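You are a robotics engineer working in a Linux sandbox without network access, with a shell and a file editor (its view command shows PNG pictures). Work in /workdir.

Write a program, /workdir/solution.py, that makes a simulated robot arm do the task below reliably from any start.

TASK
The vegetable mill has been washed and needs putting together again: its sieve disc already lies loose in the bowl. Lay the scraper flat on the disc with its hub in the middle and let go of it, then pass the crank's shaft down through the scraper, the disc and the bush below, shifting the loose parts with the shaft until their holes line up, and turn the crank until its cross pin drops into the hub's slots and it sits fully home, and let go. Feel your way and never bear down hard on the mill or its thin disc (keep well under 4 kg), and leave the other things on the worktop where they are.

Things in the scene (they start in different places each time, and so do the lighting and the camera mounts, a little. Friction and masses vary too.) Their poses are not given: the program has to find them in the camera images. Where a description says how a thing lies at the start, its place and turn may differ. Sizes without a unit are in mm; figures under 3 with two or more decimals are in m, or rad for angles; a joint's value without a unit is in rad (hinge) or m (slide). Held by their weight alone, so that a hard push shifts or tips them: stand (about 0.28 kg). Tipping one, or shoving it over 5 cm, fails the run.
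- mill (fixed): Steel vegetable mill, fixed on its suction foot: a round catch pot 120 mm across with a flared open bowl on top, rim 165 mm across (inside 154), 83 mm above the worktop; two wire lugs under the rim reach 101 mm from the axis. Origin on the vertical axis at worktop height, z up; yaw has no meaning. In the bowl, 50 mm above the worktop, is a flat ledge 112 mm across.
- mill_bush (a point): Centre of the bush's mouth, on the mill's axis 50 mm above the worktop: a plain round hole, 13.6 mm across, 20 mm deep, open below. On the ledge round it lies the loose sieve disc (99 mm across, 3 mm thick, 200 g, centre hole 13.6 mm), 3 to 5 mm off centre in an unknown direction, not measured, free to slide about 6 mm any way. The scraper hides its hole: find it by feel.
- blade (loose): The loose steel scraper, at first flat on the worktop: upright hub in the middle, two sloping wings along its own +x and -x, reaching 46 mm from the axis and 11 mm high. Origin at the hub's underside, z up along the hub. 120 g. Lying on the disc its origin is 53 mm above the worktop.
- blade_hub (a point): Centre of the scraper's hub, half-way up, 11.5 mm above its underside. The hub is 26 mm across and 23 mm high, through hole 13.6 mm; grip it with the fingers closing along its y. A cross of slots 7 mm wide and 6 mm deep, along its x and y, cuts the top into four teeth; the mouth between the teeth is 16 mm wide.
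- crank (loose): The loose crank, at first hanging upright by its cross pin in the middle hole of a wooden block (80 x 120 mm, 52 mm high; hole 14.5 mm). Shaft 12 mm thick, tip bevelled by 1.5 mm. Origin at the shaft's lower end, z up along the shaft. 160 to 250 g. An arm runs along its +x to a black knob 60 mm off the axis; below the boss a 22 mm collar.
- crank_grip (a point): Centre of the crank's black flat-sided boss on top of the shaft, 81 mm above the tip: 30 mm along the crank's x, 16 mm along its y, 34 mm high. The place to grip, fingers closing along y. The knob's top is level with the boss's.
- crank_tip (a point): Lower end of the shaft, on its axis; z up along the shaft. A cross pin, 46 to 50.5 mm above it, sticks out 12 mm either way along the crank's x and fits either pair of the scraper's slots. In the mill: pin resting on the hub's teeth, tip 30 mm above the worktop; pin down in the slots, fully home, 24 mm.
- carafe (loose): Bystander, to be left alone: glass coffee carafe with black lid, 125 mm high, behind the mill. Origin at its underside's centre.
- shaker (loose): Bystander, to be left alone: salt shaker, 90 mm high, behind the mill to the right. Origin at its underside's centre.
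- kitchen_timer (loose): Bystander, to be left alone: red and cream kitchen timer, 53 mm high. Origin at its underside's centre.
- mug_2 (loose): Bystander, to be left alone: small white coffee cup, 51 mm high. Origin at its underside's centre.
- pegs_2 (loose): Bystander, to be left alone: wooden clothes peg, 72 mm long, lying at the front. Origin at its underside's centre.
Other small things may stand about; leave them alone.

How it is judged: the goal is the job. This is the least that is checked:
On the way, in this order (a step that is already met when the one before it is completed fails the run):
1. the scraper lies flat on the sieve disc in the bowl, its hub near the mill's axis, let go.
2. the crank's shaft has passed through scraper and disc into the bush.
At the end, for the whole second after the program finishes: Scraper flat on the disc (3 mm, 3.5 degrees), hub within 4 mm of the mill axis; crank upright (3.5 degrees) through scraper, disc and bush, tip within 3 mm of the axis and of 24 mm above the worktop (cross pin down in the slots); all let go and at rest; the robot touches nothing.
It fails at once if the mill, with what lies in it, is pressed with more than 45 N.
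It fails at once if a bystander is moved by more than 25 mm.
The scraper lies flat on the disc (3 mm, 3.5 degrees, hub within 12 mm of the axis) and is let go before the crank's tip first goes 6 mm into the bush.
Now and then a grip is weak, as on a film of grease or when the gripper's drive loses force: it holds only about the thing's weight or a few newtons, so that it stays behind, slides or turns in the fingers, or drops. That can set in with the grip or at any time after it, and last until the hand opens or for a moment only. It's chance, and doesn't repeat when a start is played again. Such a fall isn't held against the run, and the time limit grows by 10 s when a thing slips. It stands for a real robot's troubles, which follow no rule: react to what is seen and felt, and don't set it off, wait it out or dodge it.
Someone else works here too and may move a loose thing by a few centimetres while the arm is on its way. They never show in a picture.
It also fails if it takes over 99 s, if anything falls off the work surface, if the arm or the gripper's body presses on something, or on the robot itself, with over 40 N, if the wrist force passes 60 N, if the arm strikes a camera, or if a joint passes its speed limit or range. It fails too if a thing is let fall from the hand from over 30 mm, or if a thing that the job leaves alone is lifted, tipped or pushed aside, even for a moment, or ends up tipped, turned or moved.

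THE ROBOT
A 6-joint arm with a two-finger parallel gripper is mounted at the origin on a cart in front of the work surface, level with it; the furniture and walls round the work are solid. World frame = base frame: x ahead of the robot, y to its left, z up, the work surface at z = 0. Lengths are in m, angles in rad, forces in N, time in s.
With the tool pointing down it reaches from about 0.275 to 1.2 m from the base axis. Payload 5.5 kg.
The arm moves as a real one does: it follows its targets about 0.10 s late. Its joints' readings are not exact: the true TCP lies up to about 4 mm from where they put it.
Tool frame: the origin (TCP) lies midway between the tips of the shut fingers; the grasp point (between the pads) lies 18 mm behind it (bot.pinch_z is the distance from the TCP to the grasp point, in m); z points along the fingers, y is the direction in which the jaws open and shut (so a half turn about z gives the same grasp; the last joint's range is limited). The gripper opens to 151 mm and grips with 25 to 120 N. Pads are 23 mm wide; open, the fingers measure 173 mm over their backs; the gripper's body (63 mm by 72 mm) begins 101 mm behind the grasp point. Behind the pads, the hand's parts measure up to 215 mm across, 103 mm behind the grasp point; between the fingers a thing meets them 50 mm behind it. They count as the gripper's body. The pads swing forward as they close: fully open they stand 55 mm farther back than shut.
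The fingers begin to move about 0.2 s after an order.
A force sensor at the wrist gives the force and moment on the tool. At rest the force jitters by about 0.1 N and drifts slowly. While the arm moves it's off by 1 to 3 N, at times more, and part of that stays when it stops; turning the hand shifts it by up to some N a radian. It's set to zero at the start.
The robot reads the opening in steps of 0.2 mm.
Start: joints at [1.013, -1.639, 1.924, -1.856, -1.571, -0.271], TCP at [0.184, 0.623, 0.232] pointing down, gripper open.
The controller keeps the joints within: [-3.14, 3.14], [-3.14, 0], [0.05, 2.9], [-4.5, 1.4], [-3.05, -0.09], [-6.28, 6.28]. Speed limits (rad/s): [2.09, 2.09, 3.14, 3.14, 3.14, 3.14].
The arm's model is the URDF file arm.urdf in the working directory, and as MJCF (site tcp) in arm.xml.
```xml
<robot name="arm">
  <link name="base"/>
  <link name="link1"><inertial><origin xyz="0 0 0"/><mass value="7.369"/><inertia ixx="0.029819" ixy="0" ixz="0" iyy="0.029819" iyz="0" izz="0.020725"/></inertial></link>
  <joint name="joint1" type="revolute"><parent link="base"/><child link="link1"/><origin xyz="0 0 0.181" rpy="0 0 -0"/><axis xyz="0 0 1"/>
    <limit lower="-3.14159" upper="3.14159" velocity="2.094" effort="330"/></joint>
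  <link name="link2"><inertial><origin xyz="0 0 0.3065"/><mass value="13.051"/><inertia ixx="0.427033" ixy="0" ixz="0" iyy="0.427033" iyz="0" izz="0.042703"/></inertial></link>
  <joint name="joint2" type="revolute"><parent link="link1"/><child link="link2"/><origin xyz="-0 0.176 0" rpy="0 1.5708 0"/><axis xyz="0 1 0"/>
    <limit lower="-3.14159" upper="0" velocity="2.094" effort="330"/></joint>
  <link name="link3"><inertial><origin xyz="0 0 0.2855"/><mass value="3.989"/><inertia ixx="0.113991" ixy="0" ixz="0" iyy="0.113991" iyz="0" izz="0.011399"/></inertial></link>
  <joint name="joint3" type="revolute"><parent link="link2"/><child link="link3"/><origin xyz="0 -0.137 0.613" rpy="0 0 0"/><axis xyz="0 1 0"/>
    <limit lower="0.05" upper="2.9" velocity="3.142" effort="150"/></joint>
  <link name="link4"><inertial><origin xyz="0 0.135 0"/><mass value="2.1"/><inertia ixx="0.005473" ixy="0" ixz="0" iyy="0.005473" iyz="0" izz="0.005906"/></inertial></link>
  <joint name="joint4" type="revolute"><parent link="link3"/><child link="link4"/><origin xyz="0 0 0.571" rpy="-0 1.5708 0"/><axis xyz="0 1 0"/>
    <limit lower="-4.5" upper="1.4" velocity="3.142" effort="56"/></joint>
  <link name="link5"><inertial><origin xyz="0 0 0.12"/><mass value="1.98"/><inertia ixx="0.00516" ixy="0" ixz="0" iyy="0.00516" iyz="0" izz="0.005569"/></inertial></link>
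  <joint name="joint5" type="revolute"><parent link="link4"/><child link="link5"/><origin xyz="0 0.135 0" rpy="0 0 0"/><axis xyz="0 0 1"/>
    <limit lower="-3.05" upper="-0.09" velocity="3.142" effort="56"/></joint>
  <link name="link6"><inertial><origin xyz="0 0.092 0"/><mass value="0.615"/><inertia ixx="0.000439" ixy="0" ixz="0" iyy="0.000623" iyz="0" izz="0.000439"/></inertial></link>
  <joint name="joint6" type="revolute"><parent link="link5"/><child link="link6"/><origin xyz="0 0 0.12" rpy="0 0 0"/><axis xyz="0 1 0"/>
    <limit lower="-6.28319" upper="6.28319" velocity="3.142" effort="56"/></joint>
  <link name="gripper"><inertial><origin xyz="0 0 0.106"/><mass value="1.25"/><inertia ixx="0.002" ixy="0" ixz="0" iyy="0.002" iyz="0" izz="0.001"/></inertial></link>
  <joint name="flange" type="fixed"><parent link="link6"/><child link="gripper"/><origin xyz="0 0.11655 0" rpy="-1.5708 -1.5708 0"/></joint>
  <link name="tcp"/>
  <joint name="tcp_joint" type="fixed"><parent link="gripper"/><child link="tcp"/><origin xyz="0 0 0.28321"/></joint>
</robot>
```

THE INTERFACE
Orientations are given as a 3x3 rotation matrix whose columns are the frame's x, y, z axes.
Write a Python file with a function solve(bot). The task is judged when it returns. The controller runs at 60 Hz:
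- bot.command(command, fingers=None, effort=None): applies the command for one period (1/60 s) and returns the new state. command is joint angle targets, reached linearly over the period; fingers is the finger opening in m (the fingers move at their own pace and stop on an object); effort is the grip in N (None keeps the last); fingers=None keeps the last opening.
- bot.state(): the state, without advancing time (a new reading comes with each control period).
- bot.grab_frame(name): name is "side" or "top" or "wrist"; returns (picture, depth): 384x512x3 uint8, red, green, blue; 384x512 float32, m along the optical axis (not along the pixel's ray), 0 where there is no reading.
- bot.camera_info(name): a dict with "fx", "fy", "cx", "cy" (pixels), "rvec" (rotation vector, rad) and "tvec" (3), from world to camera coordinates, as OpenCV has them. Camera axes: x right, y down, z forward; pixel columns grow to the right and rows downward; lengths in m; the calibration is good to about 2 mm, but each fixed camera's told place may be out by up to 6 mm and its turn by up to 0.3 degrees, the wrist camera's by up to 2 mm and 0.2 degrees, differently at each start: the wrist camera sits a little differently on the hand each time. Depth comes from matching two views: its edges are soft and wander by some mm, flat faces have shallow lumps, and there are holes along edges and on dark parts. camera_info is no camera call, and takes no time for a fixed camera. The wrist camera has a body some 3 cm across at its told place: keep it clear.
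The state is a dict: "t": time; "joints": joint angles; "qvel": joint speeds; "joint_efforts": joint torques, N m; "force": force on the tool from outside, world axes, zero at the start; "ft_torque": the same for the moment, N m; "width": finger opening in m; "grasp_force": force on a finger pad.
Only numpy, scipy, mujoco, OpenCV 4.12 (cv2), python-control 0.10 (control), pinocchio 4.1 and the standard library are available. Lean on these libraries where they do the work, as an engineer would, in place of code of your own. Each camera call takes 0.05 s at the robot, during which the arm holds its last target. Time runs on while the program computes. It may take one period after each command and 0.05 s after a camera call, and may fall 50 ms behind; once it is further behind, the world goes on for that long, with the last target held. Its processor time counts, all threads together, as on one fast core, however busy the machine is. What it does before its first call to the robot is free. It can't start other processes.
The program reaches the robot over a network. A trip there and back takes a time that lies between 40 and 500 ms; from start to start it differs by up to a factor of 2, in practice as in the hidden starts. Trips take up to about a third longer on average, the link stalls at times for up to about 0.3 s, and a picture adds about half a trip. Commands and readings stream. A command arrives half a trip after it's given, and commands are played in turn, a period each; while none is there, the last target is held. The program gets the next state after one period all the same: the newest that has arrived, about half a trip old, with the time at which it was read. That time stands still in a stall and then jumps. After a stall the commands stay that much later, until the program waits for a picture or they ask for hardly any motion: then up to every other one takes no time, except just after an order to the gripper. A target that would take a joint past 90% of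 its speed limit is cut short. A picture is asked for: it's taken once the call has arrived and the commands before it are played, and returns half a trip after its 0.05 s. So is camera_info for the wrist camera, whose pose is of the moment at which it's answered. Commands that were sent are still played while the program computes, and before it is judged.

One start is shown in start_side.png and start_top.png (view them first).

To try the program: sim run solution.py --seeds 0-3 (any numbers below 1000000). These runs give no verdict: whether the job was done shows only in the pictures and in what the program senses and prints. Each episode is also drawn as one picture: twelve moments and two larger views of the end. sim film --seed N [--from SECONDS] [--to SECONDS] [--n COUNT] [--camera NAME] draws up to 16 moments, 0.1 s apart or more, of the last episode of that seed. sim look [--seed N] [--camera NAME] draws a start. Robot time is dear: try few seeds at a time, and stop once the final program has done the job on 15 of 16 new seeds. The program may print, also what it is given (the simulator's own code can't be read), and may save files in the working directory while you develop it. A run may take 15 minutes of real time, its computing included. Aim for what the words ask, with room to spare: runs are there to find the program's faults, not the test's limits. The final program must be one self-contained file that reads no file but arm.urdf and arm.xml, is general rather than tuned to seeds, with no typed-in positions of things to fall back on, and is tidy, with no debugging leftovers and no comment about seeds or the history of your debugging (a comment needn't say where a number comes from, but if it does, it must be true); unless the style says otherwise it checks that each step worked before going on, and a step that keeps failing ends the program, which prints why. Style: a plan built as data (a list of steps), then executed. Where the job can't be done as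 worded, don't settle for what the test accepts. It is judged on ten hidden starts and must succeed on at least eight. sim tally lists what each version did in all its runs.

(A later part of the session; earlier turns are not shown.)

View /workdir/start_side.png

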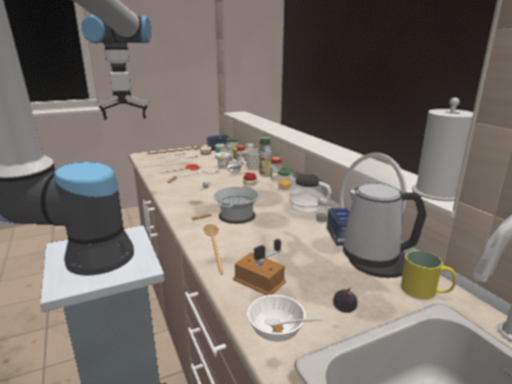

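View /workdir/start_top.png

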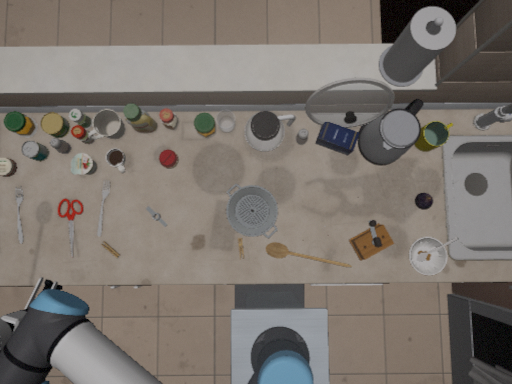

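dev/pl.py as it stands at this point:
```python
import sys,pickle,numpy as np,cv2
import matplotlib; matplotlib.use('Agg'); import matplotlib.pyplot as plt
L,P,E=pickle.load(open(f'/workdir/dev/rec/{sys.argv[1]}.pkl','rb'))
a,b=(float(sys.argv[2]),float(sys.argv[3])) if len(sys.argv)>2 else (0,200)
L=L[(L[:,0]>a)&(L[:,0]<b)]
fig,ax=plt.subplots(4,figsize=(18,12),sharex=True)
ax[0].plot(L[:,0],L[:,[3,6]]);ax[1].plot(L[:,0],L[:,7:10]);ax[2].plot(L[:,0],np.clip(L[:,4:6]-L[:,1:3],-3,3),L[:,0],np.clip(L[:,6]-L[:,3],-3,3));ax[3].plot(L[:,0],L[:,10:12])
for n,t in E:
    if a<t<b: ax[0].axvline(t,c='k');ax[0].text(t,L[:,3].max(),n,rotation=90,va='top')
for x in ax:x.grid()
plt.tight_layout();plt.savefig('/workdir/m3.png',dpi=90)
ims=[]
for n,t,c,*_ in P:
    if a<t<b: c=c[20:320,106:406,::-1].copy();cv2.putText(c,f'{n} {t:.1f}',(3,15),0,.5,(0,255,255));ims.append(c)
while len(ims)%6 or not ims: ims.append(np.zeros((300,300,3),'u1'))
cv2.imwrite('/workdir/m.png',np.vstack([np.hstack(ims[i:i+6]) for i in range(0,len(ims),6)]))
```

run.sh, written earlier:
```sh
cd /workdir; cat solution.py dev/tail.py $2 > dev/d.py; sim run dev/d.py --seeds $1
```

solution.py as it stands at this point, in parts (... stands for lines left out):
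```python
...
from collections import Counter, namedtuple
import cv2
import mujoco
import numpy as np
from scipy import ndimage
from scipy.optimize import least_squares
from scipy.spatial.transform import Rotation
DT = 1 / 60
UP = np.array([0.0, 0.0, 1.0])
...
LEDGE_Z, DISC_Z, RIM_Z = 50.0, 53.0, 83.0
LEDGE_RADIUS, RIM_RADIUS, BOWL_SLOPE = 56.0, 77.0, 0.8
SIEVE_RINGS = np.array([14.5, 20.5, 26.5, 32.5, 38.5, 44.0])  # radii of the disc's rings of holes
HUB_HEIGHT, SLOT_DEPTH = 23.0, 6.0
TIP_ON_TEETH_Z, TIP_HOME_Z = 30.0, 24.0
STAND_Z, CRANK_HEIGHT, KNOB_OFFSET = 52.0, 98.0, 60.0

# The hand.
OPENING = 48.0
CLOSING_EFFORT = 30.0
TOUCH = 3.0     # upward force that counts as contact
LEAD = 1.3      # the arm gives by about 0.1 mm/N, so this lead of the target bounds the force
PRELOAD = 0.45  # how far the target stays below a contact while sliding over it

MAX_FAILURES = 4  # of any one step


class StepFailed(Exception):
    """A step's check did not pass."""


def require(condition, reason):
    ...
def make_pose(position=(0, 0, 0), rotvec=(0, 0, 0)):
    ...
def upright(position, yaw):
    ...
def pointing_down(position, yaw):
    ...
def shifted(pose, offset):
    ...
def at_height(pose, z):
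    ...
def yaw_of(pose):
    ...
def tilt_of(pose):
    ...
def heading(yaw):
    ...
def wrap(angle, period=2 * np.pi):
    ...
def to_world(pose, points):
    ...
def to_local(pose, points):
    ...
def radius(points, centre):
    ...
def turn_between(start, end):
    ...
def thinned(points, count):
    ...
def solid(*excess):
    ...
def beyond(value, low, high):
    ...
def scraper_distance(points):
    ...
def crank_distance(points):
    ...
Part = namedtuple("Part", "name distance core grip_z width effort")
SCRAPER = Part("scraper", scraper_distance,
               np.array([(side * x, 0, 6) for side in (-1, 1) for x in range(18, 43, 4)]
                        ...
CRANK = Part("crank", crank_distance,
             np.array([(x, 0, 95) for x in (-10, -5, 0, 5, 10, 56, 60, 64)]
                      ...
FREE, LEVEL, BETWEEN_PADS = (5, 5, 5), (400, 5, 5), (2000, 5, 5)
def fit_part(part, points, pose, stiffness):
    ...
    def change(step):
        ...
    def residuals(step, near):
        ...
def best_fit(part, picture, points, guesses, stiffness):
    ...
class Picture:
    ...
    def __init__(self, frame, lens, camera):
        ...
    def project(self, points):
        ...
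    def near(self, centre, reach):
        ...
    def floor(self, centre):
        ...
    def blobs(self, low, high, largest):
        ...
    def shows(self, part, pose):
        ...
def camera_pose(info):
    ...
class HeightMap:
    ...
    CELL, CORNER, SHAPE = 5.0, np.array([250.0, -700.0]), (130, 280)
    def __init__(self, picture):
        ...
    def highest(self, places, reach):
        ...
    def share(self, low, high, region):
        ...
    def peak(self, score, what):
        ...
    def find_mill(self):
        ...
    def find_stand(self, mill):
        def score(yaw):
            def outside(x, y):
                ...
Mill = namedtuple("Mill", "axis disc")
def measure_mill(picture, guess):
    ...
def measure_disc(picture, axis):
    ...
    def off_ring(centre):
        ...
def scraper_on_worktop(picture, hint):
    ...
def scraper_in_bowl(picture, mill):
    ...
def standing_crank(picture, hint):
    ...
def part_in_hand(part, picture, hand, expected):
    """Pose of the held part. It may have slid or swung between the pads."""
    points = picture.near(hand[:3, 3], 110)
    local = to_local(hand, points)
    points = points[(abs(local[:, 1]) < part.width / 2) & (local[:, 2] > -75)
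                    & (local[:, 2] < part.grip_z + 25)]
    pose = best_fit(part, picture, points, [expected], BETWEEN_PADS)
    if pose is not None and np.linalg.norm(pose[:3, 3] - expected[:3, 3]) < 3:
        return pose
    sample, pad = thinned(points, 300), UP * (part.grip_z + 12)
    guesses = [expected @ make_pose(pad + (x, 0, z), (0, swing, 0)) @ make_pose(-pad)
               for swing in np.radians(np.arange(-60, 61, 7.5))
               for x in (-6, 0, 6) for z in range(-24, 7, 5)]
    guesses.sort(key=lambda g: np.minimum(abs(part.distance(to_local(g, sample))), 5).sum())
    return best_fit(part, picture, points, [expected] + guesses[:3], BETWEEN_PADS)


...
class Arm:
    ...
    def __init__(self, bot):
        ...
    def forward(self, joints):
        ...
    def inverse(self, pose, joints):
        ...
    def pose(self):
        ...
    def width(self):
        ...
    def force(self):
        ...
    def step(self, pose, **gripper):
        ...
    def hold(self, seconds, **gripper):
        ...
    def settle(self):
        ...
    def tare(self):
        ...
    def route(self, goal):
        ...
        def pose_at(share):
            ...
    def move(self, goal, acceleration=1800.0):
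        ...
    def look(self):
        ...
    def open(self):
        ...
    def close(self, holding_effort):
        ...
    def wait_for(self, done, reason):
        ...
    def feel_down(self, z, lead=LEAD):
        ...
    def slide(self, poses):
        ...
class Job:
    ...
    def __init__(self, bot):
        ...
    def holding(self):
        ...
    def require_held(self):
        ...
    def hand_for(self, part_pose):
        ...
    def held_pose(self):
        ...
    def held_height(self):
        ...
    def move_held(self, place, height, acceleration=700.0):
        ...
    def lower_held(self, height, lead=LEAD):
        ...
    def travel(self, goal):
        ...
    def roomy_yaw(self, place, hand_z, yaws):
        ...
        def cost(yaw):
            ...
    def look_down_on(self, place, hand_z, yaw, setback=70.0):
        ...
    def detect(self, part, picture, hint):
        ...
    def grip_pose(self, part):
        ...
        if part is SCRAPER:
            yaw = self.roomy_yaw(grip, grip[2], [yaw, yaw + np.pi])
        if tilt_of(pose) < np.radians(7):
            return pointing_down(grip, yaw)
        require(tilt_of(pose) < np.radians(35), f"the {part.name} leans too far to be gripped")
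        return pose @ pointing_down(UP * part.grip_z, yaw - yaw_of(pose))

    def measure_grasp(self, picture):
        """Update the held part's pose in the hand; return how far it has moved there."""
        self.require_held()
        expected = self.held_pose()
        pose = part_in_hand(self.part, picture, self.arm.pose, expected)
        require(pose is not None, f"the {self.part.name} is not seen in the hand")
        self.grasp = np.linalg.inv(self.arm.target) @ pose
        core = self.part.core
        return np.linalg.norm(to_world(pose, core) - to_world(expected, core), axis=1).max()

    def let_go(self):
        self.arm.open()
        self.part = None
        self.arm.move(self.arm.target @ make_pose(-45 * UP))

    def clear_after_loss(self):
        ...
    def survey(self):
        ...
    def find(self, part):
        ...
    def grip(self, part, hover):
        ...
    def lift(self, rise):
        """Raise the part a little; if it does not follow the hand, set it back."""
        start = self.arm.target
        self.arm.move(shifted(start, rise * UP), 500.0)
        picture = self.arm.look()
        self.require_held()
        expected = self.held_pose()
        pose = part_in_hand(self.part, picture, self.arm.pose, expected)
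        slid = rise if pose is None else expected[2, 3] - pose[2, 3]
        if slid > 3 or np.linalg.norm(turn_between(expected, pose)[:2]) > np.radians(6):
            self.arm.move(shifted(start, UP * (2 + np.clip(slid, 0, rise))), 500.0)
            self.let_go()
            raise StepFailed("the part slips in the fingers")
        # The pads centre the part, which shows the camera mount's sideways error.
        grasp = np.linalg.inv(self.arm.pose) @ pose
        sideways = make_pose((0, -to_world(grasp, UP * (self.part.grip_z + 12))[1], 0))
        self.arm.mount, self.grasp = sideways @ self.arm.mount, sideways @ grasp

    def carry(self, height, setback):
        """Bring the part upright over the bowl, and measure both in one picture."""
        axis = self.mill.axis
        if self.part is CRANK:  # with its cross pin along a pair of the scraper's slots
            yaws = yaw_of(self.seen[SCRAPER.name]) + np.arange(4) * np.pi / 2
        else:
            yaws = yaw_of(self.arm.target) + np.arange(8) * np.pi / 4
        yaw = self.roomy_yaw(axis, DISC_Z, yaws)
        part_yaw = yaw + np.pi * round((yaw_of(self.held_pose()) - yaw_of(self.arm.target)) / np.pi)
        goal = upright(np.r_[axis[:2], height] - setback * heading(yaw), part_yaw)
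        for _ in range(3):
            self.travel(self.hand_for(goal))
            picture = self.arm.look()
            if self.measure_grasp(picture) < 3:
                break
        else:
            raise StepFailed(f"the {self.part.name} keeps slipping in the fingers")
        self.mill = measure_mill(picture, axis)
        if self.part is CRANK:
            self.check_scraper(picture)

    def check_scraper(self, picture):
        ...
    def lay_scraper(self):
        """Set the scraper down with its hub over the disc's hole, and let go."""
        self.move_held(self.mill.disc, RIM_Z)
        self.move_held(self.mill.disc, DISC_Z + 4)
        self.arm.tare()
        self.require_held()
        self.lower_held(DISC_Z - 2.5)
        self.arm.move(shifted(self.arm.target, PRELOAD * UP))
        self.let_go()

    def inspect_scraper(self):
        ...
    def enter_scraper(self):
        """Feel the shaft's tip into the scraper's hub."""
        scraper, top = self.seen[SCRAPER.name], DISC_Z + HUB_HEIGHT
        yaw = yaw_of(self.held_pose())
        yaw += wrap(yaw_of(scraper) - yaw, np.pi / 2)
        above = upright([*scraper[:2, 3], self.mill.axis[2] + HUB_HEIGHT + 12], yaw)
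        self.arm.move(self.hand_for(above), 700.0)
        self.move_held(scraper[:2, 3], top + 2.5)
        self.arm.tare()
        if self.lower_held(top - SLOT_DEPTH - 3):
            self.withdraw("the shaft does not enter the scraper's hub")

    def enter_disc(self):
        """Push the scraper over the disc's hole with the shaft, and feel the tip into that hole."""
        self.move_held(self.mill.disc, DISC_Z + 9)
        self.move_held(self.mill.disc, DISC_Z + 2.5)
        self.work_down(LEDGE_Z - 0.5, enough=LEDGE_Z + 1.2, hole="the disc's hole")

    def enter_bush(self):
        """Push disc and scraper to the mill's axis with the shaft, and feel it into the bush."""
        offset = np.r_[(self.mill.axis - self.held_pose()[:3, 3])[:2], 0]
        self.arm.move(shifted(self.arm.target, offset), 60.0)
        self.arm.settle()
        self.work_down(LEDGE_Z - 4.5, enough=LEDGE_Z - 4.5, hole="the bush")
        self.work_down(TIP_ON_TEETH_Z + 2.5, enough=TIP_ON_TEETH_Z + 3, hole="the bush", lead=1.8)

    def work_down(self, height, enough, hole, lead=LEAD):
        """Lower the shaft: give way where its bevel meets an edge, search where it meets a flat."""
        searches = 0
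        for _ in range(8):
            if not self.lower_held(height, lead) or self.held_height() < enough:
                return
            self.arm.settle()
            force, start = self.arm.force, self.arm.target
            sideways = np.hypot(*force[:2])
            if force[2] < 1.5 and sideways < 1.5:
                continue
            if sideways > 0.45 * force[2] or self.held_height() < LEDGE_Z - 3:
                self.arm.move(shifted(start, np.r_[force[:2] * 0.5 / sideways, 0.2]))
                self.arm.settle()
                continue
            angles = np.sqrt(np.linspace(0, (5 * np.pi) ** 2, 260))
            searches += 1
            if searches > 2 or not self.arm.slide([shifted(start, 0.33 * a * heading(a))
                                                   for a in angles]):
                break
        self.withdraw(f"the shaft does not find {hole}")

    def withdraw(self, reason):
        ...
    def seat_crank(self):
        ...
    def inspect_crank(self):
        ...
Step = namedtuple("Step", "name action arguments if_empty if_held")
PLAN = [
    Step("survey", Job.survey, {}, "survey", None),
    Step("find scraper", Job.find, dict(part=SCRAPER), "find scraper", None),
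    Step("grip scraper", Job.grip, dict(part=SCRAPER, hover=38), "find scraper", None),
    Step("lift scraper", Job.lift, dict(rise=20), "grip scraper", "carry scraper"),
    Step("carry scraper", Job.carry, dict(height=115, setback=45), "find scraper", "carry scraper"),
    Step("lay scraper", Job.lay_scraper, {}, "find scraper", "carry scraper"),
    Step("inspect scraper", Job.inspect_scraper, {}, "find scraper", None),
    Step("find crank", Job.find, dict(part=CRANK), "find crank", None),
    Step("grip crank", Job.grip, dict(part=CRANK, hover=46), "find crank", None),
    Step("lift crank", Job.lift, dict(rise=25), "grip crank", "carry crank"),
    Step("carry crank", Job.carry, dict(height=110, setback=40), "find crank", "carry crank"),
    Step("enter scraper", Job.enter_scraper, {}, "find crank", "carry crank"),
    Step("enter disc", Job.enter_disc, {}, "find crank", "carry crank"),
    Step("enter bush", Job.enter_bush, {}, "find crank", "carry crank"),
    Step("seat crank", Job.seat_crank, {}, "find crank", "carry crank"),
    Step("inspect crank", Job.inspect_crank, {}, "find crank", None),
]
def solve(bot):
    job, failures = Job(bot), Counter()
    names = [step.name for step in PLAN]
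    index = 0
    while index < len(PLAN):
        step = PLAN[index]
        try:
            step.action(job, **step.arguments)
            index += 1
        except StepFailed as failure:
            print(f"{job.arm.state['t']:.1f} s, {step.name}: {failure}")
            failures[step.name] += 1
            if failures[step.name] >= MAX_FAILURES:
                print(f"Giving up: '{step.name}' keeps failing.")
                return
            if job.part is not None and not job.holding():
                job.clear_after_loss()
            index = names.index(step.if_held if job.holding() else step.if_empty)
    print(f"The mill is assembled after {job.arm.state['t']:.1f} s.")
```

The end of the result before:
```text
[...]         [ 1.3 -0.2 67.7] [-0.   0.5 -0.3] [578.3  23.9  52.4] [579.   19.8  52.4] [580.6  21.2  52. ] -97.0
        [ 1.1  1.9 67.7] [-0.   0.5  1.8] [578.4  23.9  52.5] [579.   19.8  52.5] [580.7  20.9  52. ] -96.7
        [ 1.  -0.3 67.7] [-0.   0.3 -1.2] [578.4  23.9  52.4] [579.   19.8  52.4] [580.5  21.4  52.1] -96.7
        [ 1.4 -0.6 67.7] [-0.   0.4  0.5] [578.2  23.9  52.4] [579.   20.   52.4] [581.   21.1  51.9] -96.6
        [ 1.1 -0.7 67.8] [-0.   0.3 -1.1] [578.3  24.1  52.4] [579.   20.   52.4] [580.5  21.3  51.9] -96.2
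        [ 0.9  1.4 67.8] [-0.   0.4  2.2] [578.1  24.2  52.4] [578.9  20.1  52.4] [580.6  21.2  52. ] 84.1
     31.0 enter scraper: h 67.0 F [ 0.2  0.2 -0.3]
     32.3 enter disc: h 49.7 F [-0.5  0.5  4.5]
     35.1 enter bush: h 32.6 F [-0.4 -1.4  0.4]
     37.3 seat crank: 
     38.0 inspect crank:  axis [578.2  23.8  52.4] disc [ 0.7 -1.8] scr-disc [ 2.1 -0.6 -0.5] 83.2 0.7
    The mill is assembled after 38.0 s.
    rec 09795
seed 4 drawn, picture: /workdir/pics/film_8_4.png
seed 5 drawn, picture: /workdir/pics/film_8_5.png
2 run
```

```bash
cd /workdir; python3 - <<'E'
s=open('solution.py').read()
def rep(a,b):
    global s
    assert s.count(a)==1,a
    s=s.replace(a,b)
rep('''    local = to_local(hand, points)
    points = points[(abs(local[:, 1]) < part.width / 2) & (local[:, 2] > -75)
                    & (local[:, 2] < part.grip_z + 25)]
''','''    x, y, z = to_local(hand, points).T
    fingers = (abs(x) < 13) & (abs(y) > part.width / 2 - 1) & (z < 3)
    points = points[~fingers & (abs(y) < 16) & (z > -62) & (z < part.grip_z + 25)]
''')
rep('''    def measure_grasp(self, picture):
        """Update the held part's pose in the hand; return how far it has moved there."""
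''','''    def measure_grasp(self, picture, tolerance=0.0):
        """Return how far the held part has moved in the hand; beyond `tolerance`, take note."""
''')
rep('''        self.grasp = np.linalg.inv(self.arm.target) @ pose
        core = self.part.core
        return np.linalg.norm(to_world(pose, core) - to_world(expected, core), axis=1).max()
''','''        core = self.part.core
        moved = np.linalg.norm(to_world(pose, core) - to_world(expected, core), axis=1).max()
        if moved > tolerance:
            self.grasp = np.linalg.inv(self.arm.pose) @ pose
        return moved

    def has_slipped(self):
        return self.measure_grasp(self.arm.look(), SLIP) > SLIP
''')
rep('''        expected = self.held_pose()
        pose = part_in_hand(self.part, picture, self.arm.pose, expected)
        require(''','''        expected = self.arm.pose @ self.grasp
        pose = part_in_hand(self.part, picture, self.arm.pose, expected)
        require(''')
rep("\nMAX_FAILURES","SLIP = 2.5      # a held part seen to have moved this far has slipped\n\nMAX_FAILURES")
rep("self.measure_grasp(picture) < 3","self.measure_grasp(picture) < SLIP")
rep('''        if self.part is CRANK:  # with its cross pin along a pair of the scraper's slots
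            yaws = yaw_of(self.seen[SCRAPER.name]) + np.arange(4) * np.pi / 2''','''        if self.part is CRANK:  # with its cross pin along the slots, and its arm over a wing
            yaws = yaw_of(self.seen[SCRAPER.name]) + np.arange(2) * np.pi''')
rep('''        self.move_held(self.mill.disc, RIM_Z)
        self.move_held(self.mill.disc, DISC_Z + 4)
        self.arm.tare()
        self.require_held()
        self.lower_held(DISC_Z - 2.5)
''','''        self.move_held(self.mill.disc, RIM_Z + 10)
        self.move_held(self.mill.disc, DISC_Z + 18)
        self.arm.tare()
        self.lower_held(DISC_Z - 2.5)
''')
rep('''        above = upright([*scraper[:2, 3], self.mill.axis[2] + HUB_HEIGHT + 12], yaw)
        self.arm.move(self.hand_for(above), 700.0)
        self.move_held(scraper[:2, 3], top + 2.5)
        self.arm.tare()
        if self.lower_held(top - SLOT_DEPTH - 3):
            self.withdraw("the shaft does not enter the scraper's hub")
''','''        above = upright([*scraper[:2, 3], self.mill.axis[2] + HUB_HEIGHT + 16], yaw)
        self.arm.move(self.hand_for(above), 700.0)
        self.arm.tare()
        if self.lower_held(DISC_Z + 8, BRISK_LEAD):
            if not self.has_slipped() or self.held_height() > DISC_Z + 8:
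                self.withdraw("the shaft does not enter the scraper's hub")
''')
rep("scraper, top = self.seen[SCRAPER.name], DISC_Z + HUB_HEIGHT","scraper = self.seen[SCRAPER.name]")
rep('''        self.move_held(self.mill.disc, DISC_Z + 9)
        self.move_held(self.mill.disc, DISC_Z + 2.5)
''','''        self.has_slipped()
        self.move_held(self.mill.disc, self.held_height(), 100.0)
''')
rep("lead=1.8)","lead=BRISK_LEAD)")
rep("PRELOAD = 0.45","BRISK_LEAD = 1.7\nPRELOAD = 0.45")
rep('''            self.arm.settle()
            force, start =''','''            if self.has_slipped():
                continue
            force, start =''')
open('solution.py','w').write(s)
E
bash dev/run.sh 6-11 | grep -v -E "survey|find |picture"; python3 dev/pl.py 66116 35 49
```

View /workdir/m3.png

```text
seed 6: ran (42.69 s, 1.82 s of it while the program computed)
  peaks (forces smoothed over 0.04 s; joint_speed as a share of its limit): {'wrist_N': 18.42, 'joint_speed': 0.74}
  printed:
      9.6 grip scraper: [ 400.4 -289.1    3.4] yaw -18.0 tilt 0.1 w 20.6
     10.5 lift scraper: grasp [-0.1 -0.   6.5] [ 0.1 -0.8  1.1]
     13.2 carry scraper: grasp [ 0.1 -0.2  6.3] [ 0.1 -0.8  0.1] axis [458.3  77.2  56.3] disc [ 4.  -2.7]
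     18.2 lay scraper: 
     18.9 inspect scraper:  axis [458.2  77.2  56.4] disc [ 4.  -2.8] scr-disc [ 0.4 -0.4 -0.3] -17.6 0.6
     23.1 grip crank: [555.1 237.8   9.7] yaw 17.6 tilt 0.1 w 12.0
     24.0 lift crank: grasp [ 1.7  0.1 67.9] [-0.1  0.5 -1.9]
     26.5 carry crank: grasp [ 1.2  0.7 67.9] [-0.1  0.3 -2. ] axis [459.4  78.4  56.7] disc [ 3.8 -2.6] scr-disc [ 0.7 -0.4 -0.5] -17.2 1.0
     30.6 enter scraper: h 61.1 F [-0.6 -0.   0.1]
     32.6 enter disc: h 50.3 F [-1.9 -1.9  4.4]
     38.2 enter bush: h 32.5 F [-1.1 -0.7  1.5]
     40.5 seat crank: 
     41.2 inspect crank:  axis [458.9  78.4  56.6] disc [2.1 0.6] scr-disc [ 2.8 -3.7 -0.4] -17.2 1.0
    The mill is assembled after 41.2 s.
    rec 49193
seed 7: ran (44.76 s, 2.06 s of it while the program computed)
  peaks (forces smoothed over 0.04 s; joint_speed as a share of its limit): {'wrist_N': 15.07, 'joint_speed': 0.74}
  printed:
      7.2 grip scraper: [412.9 225.3   1.1] yaw -65.4 tilt 0.1 w 20.9
      8.1 lift scraper: grasp [0.5 0.  6. ] [0.  1.7 1.6]
     10.5 carry scraper: grasp [0.5 0.2 6.1] [0.  1.5 1.7] axis [568.9 116.4  54.6] disc [ 1.4 -3.6]
     15.9 lay scraper: 
     16.7 inspect scraper:  axis [568.9 116.5  54.4] disc [ 1.3 -3.6] scr-disc [ 0.9 -0.1 -0.4] -64.4 0.7
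     21.9 grip crank: [ 456.8 -209.2    7.2] yaw 9.7 tilt 0.3 w 12.3
     22.9 lift crank: grasp [ 1.  -0.  67.8] [0.  0.5 1.8]
     25.8 carry crank: grasp [ 0.7  0.4 67.8] [0.  0.5 1.2] axis [568.7 115.8  54.5] disc [ 1.2 -3.5] scr-disc [ 1.5 -0.8 -0.3] -63.5 2.1
     30.7 enter scraper: h 61.1 F [-0.3  0.4  0.3]
     33.2 enter disc: h 50.0 F [0.5 1.2 3.6]
     40.0 enter bush: h 32.6 F [-1.3 -1.   0.5]
     42.4 seat crank: 
     43.2 inspect crank:  axis [568.2 115.9  54.5] disc [ 0.5 -0.3] scr-disc [ 2.8 -4.1 -0.3] -63.5 2.1
    The mill is assembled after 43.2 s.
    rec 64359
seed 8: ran (54.88 s, 2.44 s of it while the program computed)
  peaks (forces smoothed over 0.04 s; joint_speed as a share of its limit): {'wrist_N': 12.42, 'joint_speed': 0.74}; upsets: ['blade was moved 16 mm at 8.3 s']
  printed:
     11.4 grip scraper: [ 572.6 -393.9    3. ] yaw -69.0 tilt 0.1 w 20.8
     12.3 lift scraper: grasp [0.8 0.  6. ] [-0.1  1.2  1.9]
     16.4 carry scraper: grasp [0.8 0.  5.9] [-0.1  1.1  2.1] axis [551.1  92.7  55.8] disc [0.3 4.9]
     21.7 lay scraper: 
     22.5 inspect scraper:  axis [550.9  92.7  55.7] disc [0.2 5. ] scr-disc [ 1.  -1.1 -0.7] -67.8 1.4
     27.5 grip crank: [431.5 232.3   7.9] yaw 39.2 tilt 0.2 w 12.1
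    30.0 s, lift crank: the part slips in the fingers
     32.3 grip crank: [432.4 230.8   7.9] yaw 40.8 tilt 0.0 w 12.1
     33.2 lift crank: grasp [ 1.9 -0.  67.7] [ 0.   0.6 -1.3]
     36.1 carry crank: grasp [ 1.4  0.4 67.8] [ 0.   0.2 -0.4] axis [549.2  95.3  56.2] disc [-0.1  4.1] scr-disc [ 1.3  0.3 -0.8] 111.4 0.8
     40.9 enter scraper: h 61.1 F [ 0.5 -0.3  0.4]
     43.2 enter disc: h 49.8 F [1.9 0.5 3.4]
     49.8 enter bush: h 32.6 F [1.2 0.2 2.1]
     52.5 seat crank: 
     53.3 inspect crank:  axis [549.1  95.4  56. ] disc [-0.8  0.2] scr-disc [ 2.2  4.2 -0.6] 111.4 0.8
    The mill is assembled after 53.3 s.
    rec 75910
seed 9: ran (51.68 s, 2.48 s of it while the program computed)
  peaks (forces smoothed over 0.04 s; joint_speed as a share of its limit): {'wrist_N': 13.77, 'joint_speed': 0.75}; upsets: ['blade was moved 22 mm at 10.1 s']
  printed:
     13.4 grip scraper: [ 383.2 -238.4    1. ] yaw 62.9 tilt 0.8 w 20.9
     14.3 lift scraper: grasp [0.  0.  6.2] [-0.   0.1  1.5]
     16.6 carry scraper: grasp [-0.2  0.3  6. ] [-0.  -0.4  0.6] axis [537.  -90.5  54.6] disc [-0.8  4.2]
     22.2 lay scraper: 
     23.0 inspect scraper:  axis [536.8 -90.5  54.6] disc [-0.8  4.2] scr-disc [ 0.3 -0.2 -0.3] -116.8 0.6
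     29.6 grip crank: [335.5 378.7   7. ] yaw 45.2 tilt 0.3 w 12.3
     30.6 lift crank: grasp [ 0.9  0.1 67.5] [-0.1  0.8  0. ]
     33.8 carry crank: grasp [ 0.6  0.6 67.6] [-0.1  0.6 -0. ] axis [537.1 -88.2  54.6] disc [-1.8  3.5] scr-disc [ 1.9  1.  -0.5] 62.9 0.8
     38.6 enter scraper: h 61.0 F [-0.1 -0.6 -0.1]
     41.3 enter disc: h 49.6 F [-0.2 -0.6  4.5]
     46.7 enter bush: h 32.6 F [ 0.1 -0.5  1.6]
     49.5 seat crank: 
     50.3 inspect crank:  axis [536.9 -88.1  54.5] disc [-0.7  0.6] scr-disc [ 1.1  3.8 -0.4] 62.9 0.8
    The mill is assembled after 50.3 s.
    rec 49124
seed 10: ran (40.08 s, 0.88 s of it while the program computed)
  peaks (forces smoothed over 0.04 s; joint_speed as a share of its limit): {'wrist_N': 15.75, 'joint_speed': 0.74}
  printed:
      6.5 grip scraper: [376.3 251.8   0.3] yaw -77.5 tilt 0.5 w 21.1
      7.4 lift scraper: grasp [0.3 0.  6.5] [-0.1  1.2  2.2]
      9.9 carry scraper: grasp [ 0.4 -0.3  6.5] [-0.1  1.4  2.4] axis [570.4  74.8  54. ] disc [-2.6 -2.4]
     15.3 lay scraper: 
     16.2 inspect scraper:  axis [570.3  74.9  54. ] disc [-2.7 -2.4] scr-disc [ 0.7 -0.4 -0.4] -76.1 1.2
     21.2 grip crank: [ 573.3 -179.6    6.7] yaw 12.0 tilt 0.1 w 12.4
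     22.2 lift crank: grasp [ 0.9  0.1 67.6] [-0.   0.4 -1.2]
     25.1 carry crank: grasp [ 0.2  0.9 67.6] [-0.1  0.2 -0.4] axis [571.8  75.   54.1] disc [-2.6 -2.4] scr-disc [ 1.2 -0.7 -0.5] -75.7 1.7
     29.9 enter scraper: h 61.0 F [-0.2  0.1  0.1]
     32.3 enter disc: h 49.6 F [-1.5 -0.   0.2]
     35.3 enter bush: h 32.6 F [-1.8 -1.2  1. ]
     37.7 seat crank: 
     38.5 inspect crank:  axis [571.5  75.2  53.9] disc [ 0.4 -0.7] scr-disc [-1.6 -2.5 -0.3] -75.7 1.7
    The mill is assembled after 38.5 s.
    rec 39581
seed 11: ran (42.13 s, 1.12 s of it while the program computed)
  peaks (forces smoothed over 0.04 s; joint_speed as a share of its limit): {'wrist_N': 15.84, 'joint_speed': 0.73}
  printed:
      7.7 grip scraper: [617.4 217.7   2. ] yaw -15.4 tilt 0.2 w 20.9
      8.6 lift scraper: grasp [-0.3 -0.   6.3] [-0.  -1.2  2.2]
     11.4 carry scraper: grasp [-0.6 -0.2  6.2] [-0.  -1.1  1.8] axis [510.6  20.3  54.8] disc [-2.6 -2.6]
     16.4 lay scraper: 
     17.2 inspect scraper:  axis [510.2  20.5  54.6] disc [-2.4 -2.6] scr-disc [ 0.6 -1.  -0.4] 166.3 0.7
     22.1 grip crank: [ 405.8 -199.5    7. ] yaw 77.9 tilt 0.9 w 12.3
     23.0 lift crank: grasp [ 1.6 -0.1 68. ] [ 0.   1.1 -2.3]
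     25.6 carry crank: grasp [ 1.2  0.1 68. ] [ 0.   1.1 -1.7] axis [510.6  19.7  54.9] disc [-2.5 -2.7] scr-disc [ 0.5 -0.6 -0.4] 167.0 1.1
     29.7 enter scraper: h 61.1 F [ 0.3 -0.1  0.3]
     31.9 enter disc: h 50.4 F [0.6 2.6 3.6]
     37.8 enter bush: h 32.5 F [-1.9 -0.6  0.8]
     40.0 seat crank: 
     40.7 inspect crank:  axis [510.2  19.7  54.8] disc [ 0.7 -1.4] scr-disc [-2.3 -1.9 -0.2] 167.0 1.1
    The mill is assembled after 40.7 s.
    rec 83340
6 run
```

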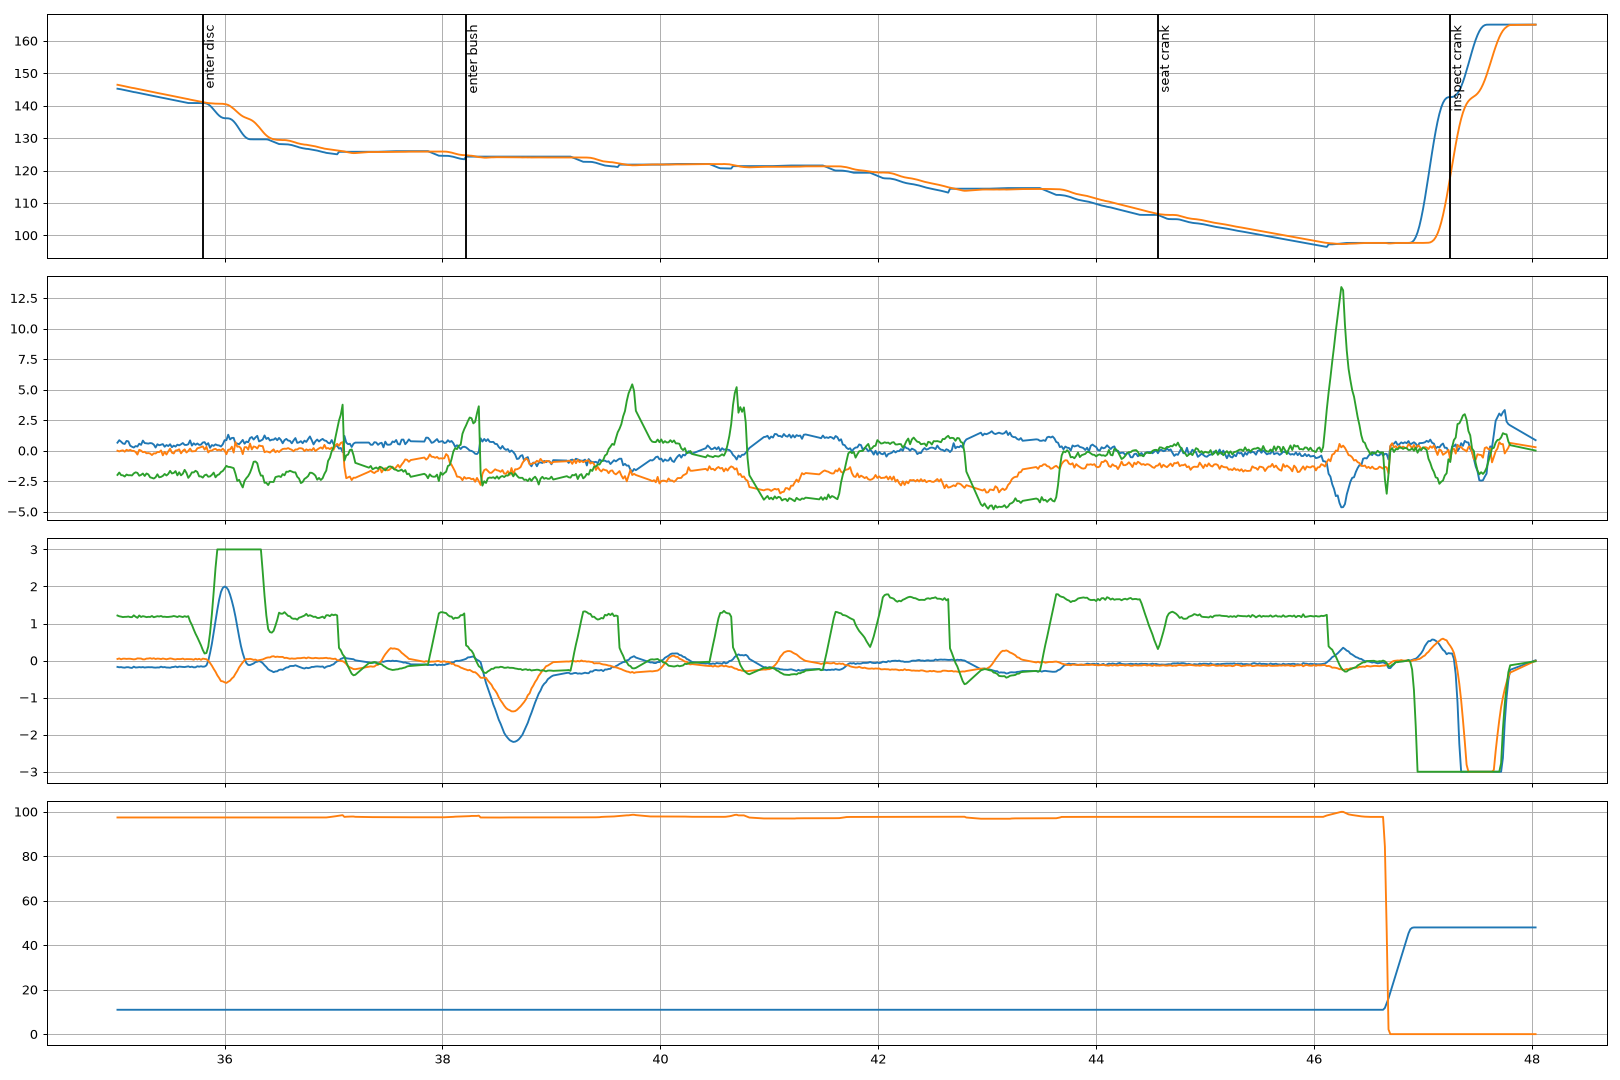

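```bash
cd /workdir; python3 - <<'E'
s=open('solution.py').read()
s=s.replace("TOUCH = 3.0 ","TOUCH = 4.0 ")
open('solution.py','w').write(s)
E
cat > dev/h2.py <<'E'
_n=[0]
def HOOK(n,job):
    if n=='survey': _n[0]=0
    if n=='enter scraper' and not _n[0]:
        s=job.seen['scraper']; job.seen['scraper']=s@upright(0*UP,0.5)
        job.mill=Mill(job.mill.axis+[-2.5,2.5,0],job.mill.disc+[2.5,2.5,0]); _n[0]=1
E
bash dev/run.sh 12-13 dev/h2.py | grep -v -E "survey|find |picture" | tee out.txt; python3 dev/pl.py $(grep rec out.txt | head -1 | awk '{print $2}') 28 90
```

View /workdir/m3.png

```text
seed 12: ran (39.49 s, 1.87 s of it while the program computed)
  peaks (forces smoothed over 0.04 s; joint_speed as a share of its limit): {'wrist_N': 13.66, 'joint_speed': 0.74}
  printed:
      6.4 grip scraper: [527.1 298.2   2.7] yaw -62.5 tilt 0.2 w 20.8
      7.3 lift scraper: grasp [0.3 0.1 6. ] [-0.2  0.9  1.9]
      9.8 carry scraper: grasp [ 0.4 -0.3  6.5] [-0.2  1.   2.9] axis [554.5  45.2  55.3] disc [-1.8 -2.9]
     15.3 lay scraper: 
     16.1 inspect scraper:  axis [554.4  45.2  55.3] disc [-1.8 -2.8] scr-disc [ 1.  -0.6 -0.6] -61.9 1.5
     21.4 grip crank: [ 498.1 -288.5    8.1] yaw 43.7 tilt 0.3 w 12.1
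     22.4 lift crank: grasp [ 1.5  0.  67.6] [-0.   0.9  1.8]
     25.4 carry crank: grasp [ 0.9 -0.4 67.5] [-0.   0.8  1.9] axis [556.3  47.4  55.5] disc [-1.7 -3.7] scr-disc [-0.4  1.3 -0.2] 119.2 0.7
     30.4 enter scraper: h 61.1 F [-0.1 -0.4 -0.2]
    30.8 s, enter disc: the crank is not seen in the hand
    32.1 s, carry crank: the scraper's hub is off the middle
    35.1 s, carry crank: the scraper's hub is off the middle
    36.5 s, carry crank: the crank is not seen in the hand
    38.0 s, carry crank: the scraper's hub is off the middle
    Giving up: 'carry crank' keeps failing.
    rec 26548
seed 13: ran (49.94 s, 0.76 s of it while the program computed)
  peaks (forces smoothed over 0.04 s; joint_speed as a share of its limit): {'wrist_N': 14.52, 'joint_speed': 0.67}; upsets: ['blade was moved 32 mm at 2.8 s']
  printed:
      6.4 grip scraper: [431.9 275.8   1.4] yaw -36.0 tilt 0.1 w 20.9
      7.3 lift scraper: grasp [0.3 0.  6.3] [-0.1 -0.1  0.6]
      9.9 carry scraper: grasp [ 0.6 -0.1  6.2] [-0.1  0.2 -0.2] axis [565.2   9.4  54.6] disc [ 2. -3.]
     14.9 lay scraper: 
     15.6 inspect scraper:  axis [565.2   9.3  54.7] disc [ 1.9 -2.9] scr-disc [ 1.1  0.6 -0.5] -36.1 1.2
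     20.0 grip crank: [ 443.  -356.8    7.6] yaw -22.2 tilt 0.4 w 12.3
     20.9 lift crank: grasp [ 1.1 -0.1 67.8] [0.1 0.6 0.9]
     24.0 carry crank: grasp [ 0.9 -0.4 67.8] [0.1 0.5 0.8] axis [565.2   8.1  54.5] disc [ 1.9 -2.9] scr-disc [ 1.5  0.7 -0.4] -35.7 1.7
     28.3 enter scraper: h 61.0 F [-0.4 -0.2  0.2]
     34.0 enter disc: h 49.6 F [-0.4 -2.1  3.2]
     41.9 enter bush: h 32.6 F [ 1.6 -2.7  2. ]
     47.8 seat crank: 
     48.5 inspect crank:  axis [565.4   8.4  54.6] disc [-1.1  1.6] scr-disc [ 4.3 -4.1 -0.6] -7.0 1.7
    The mill is assembled after 48.5 s.
    rec 25480
2 run
```

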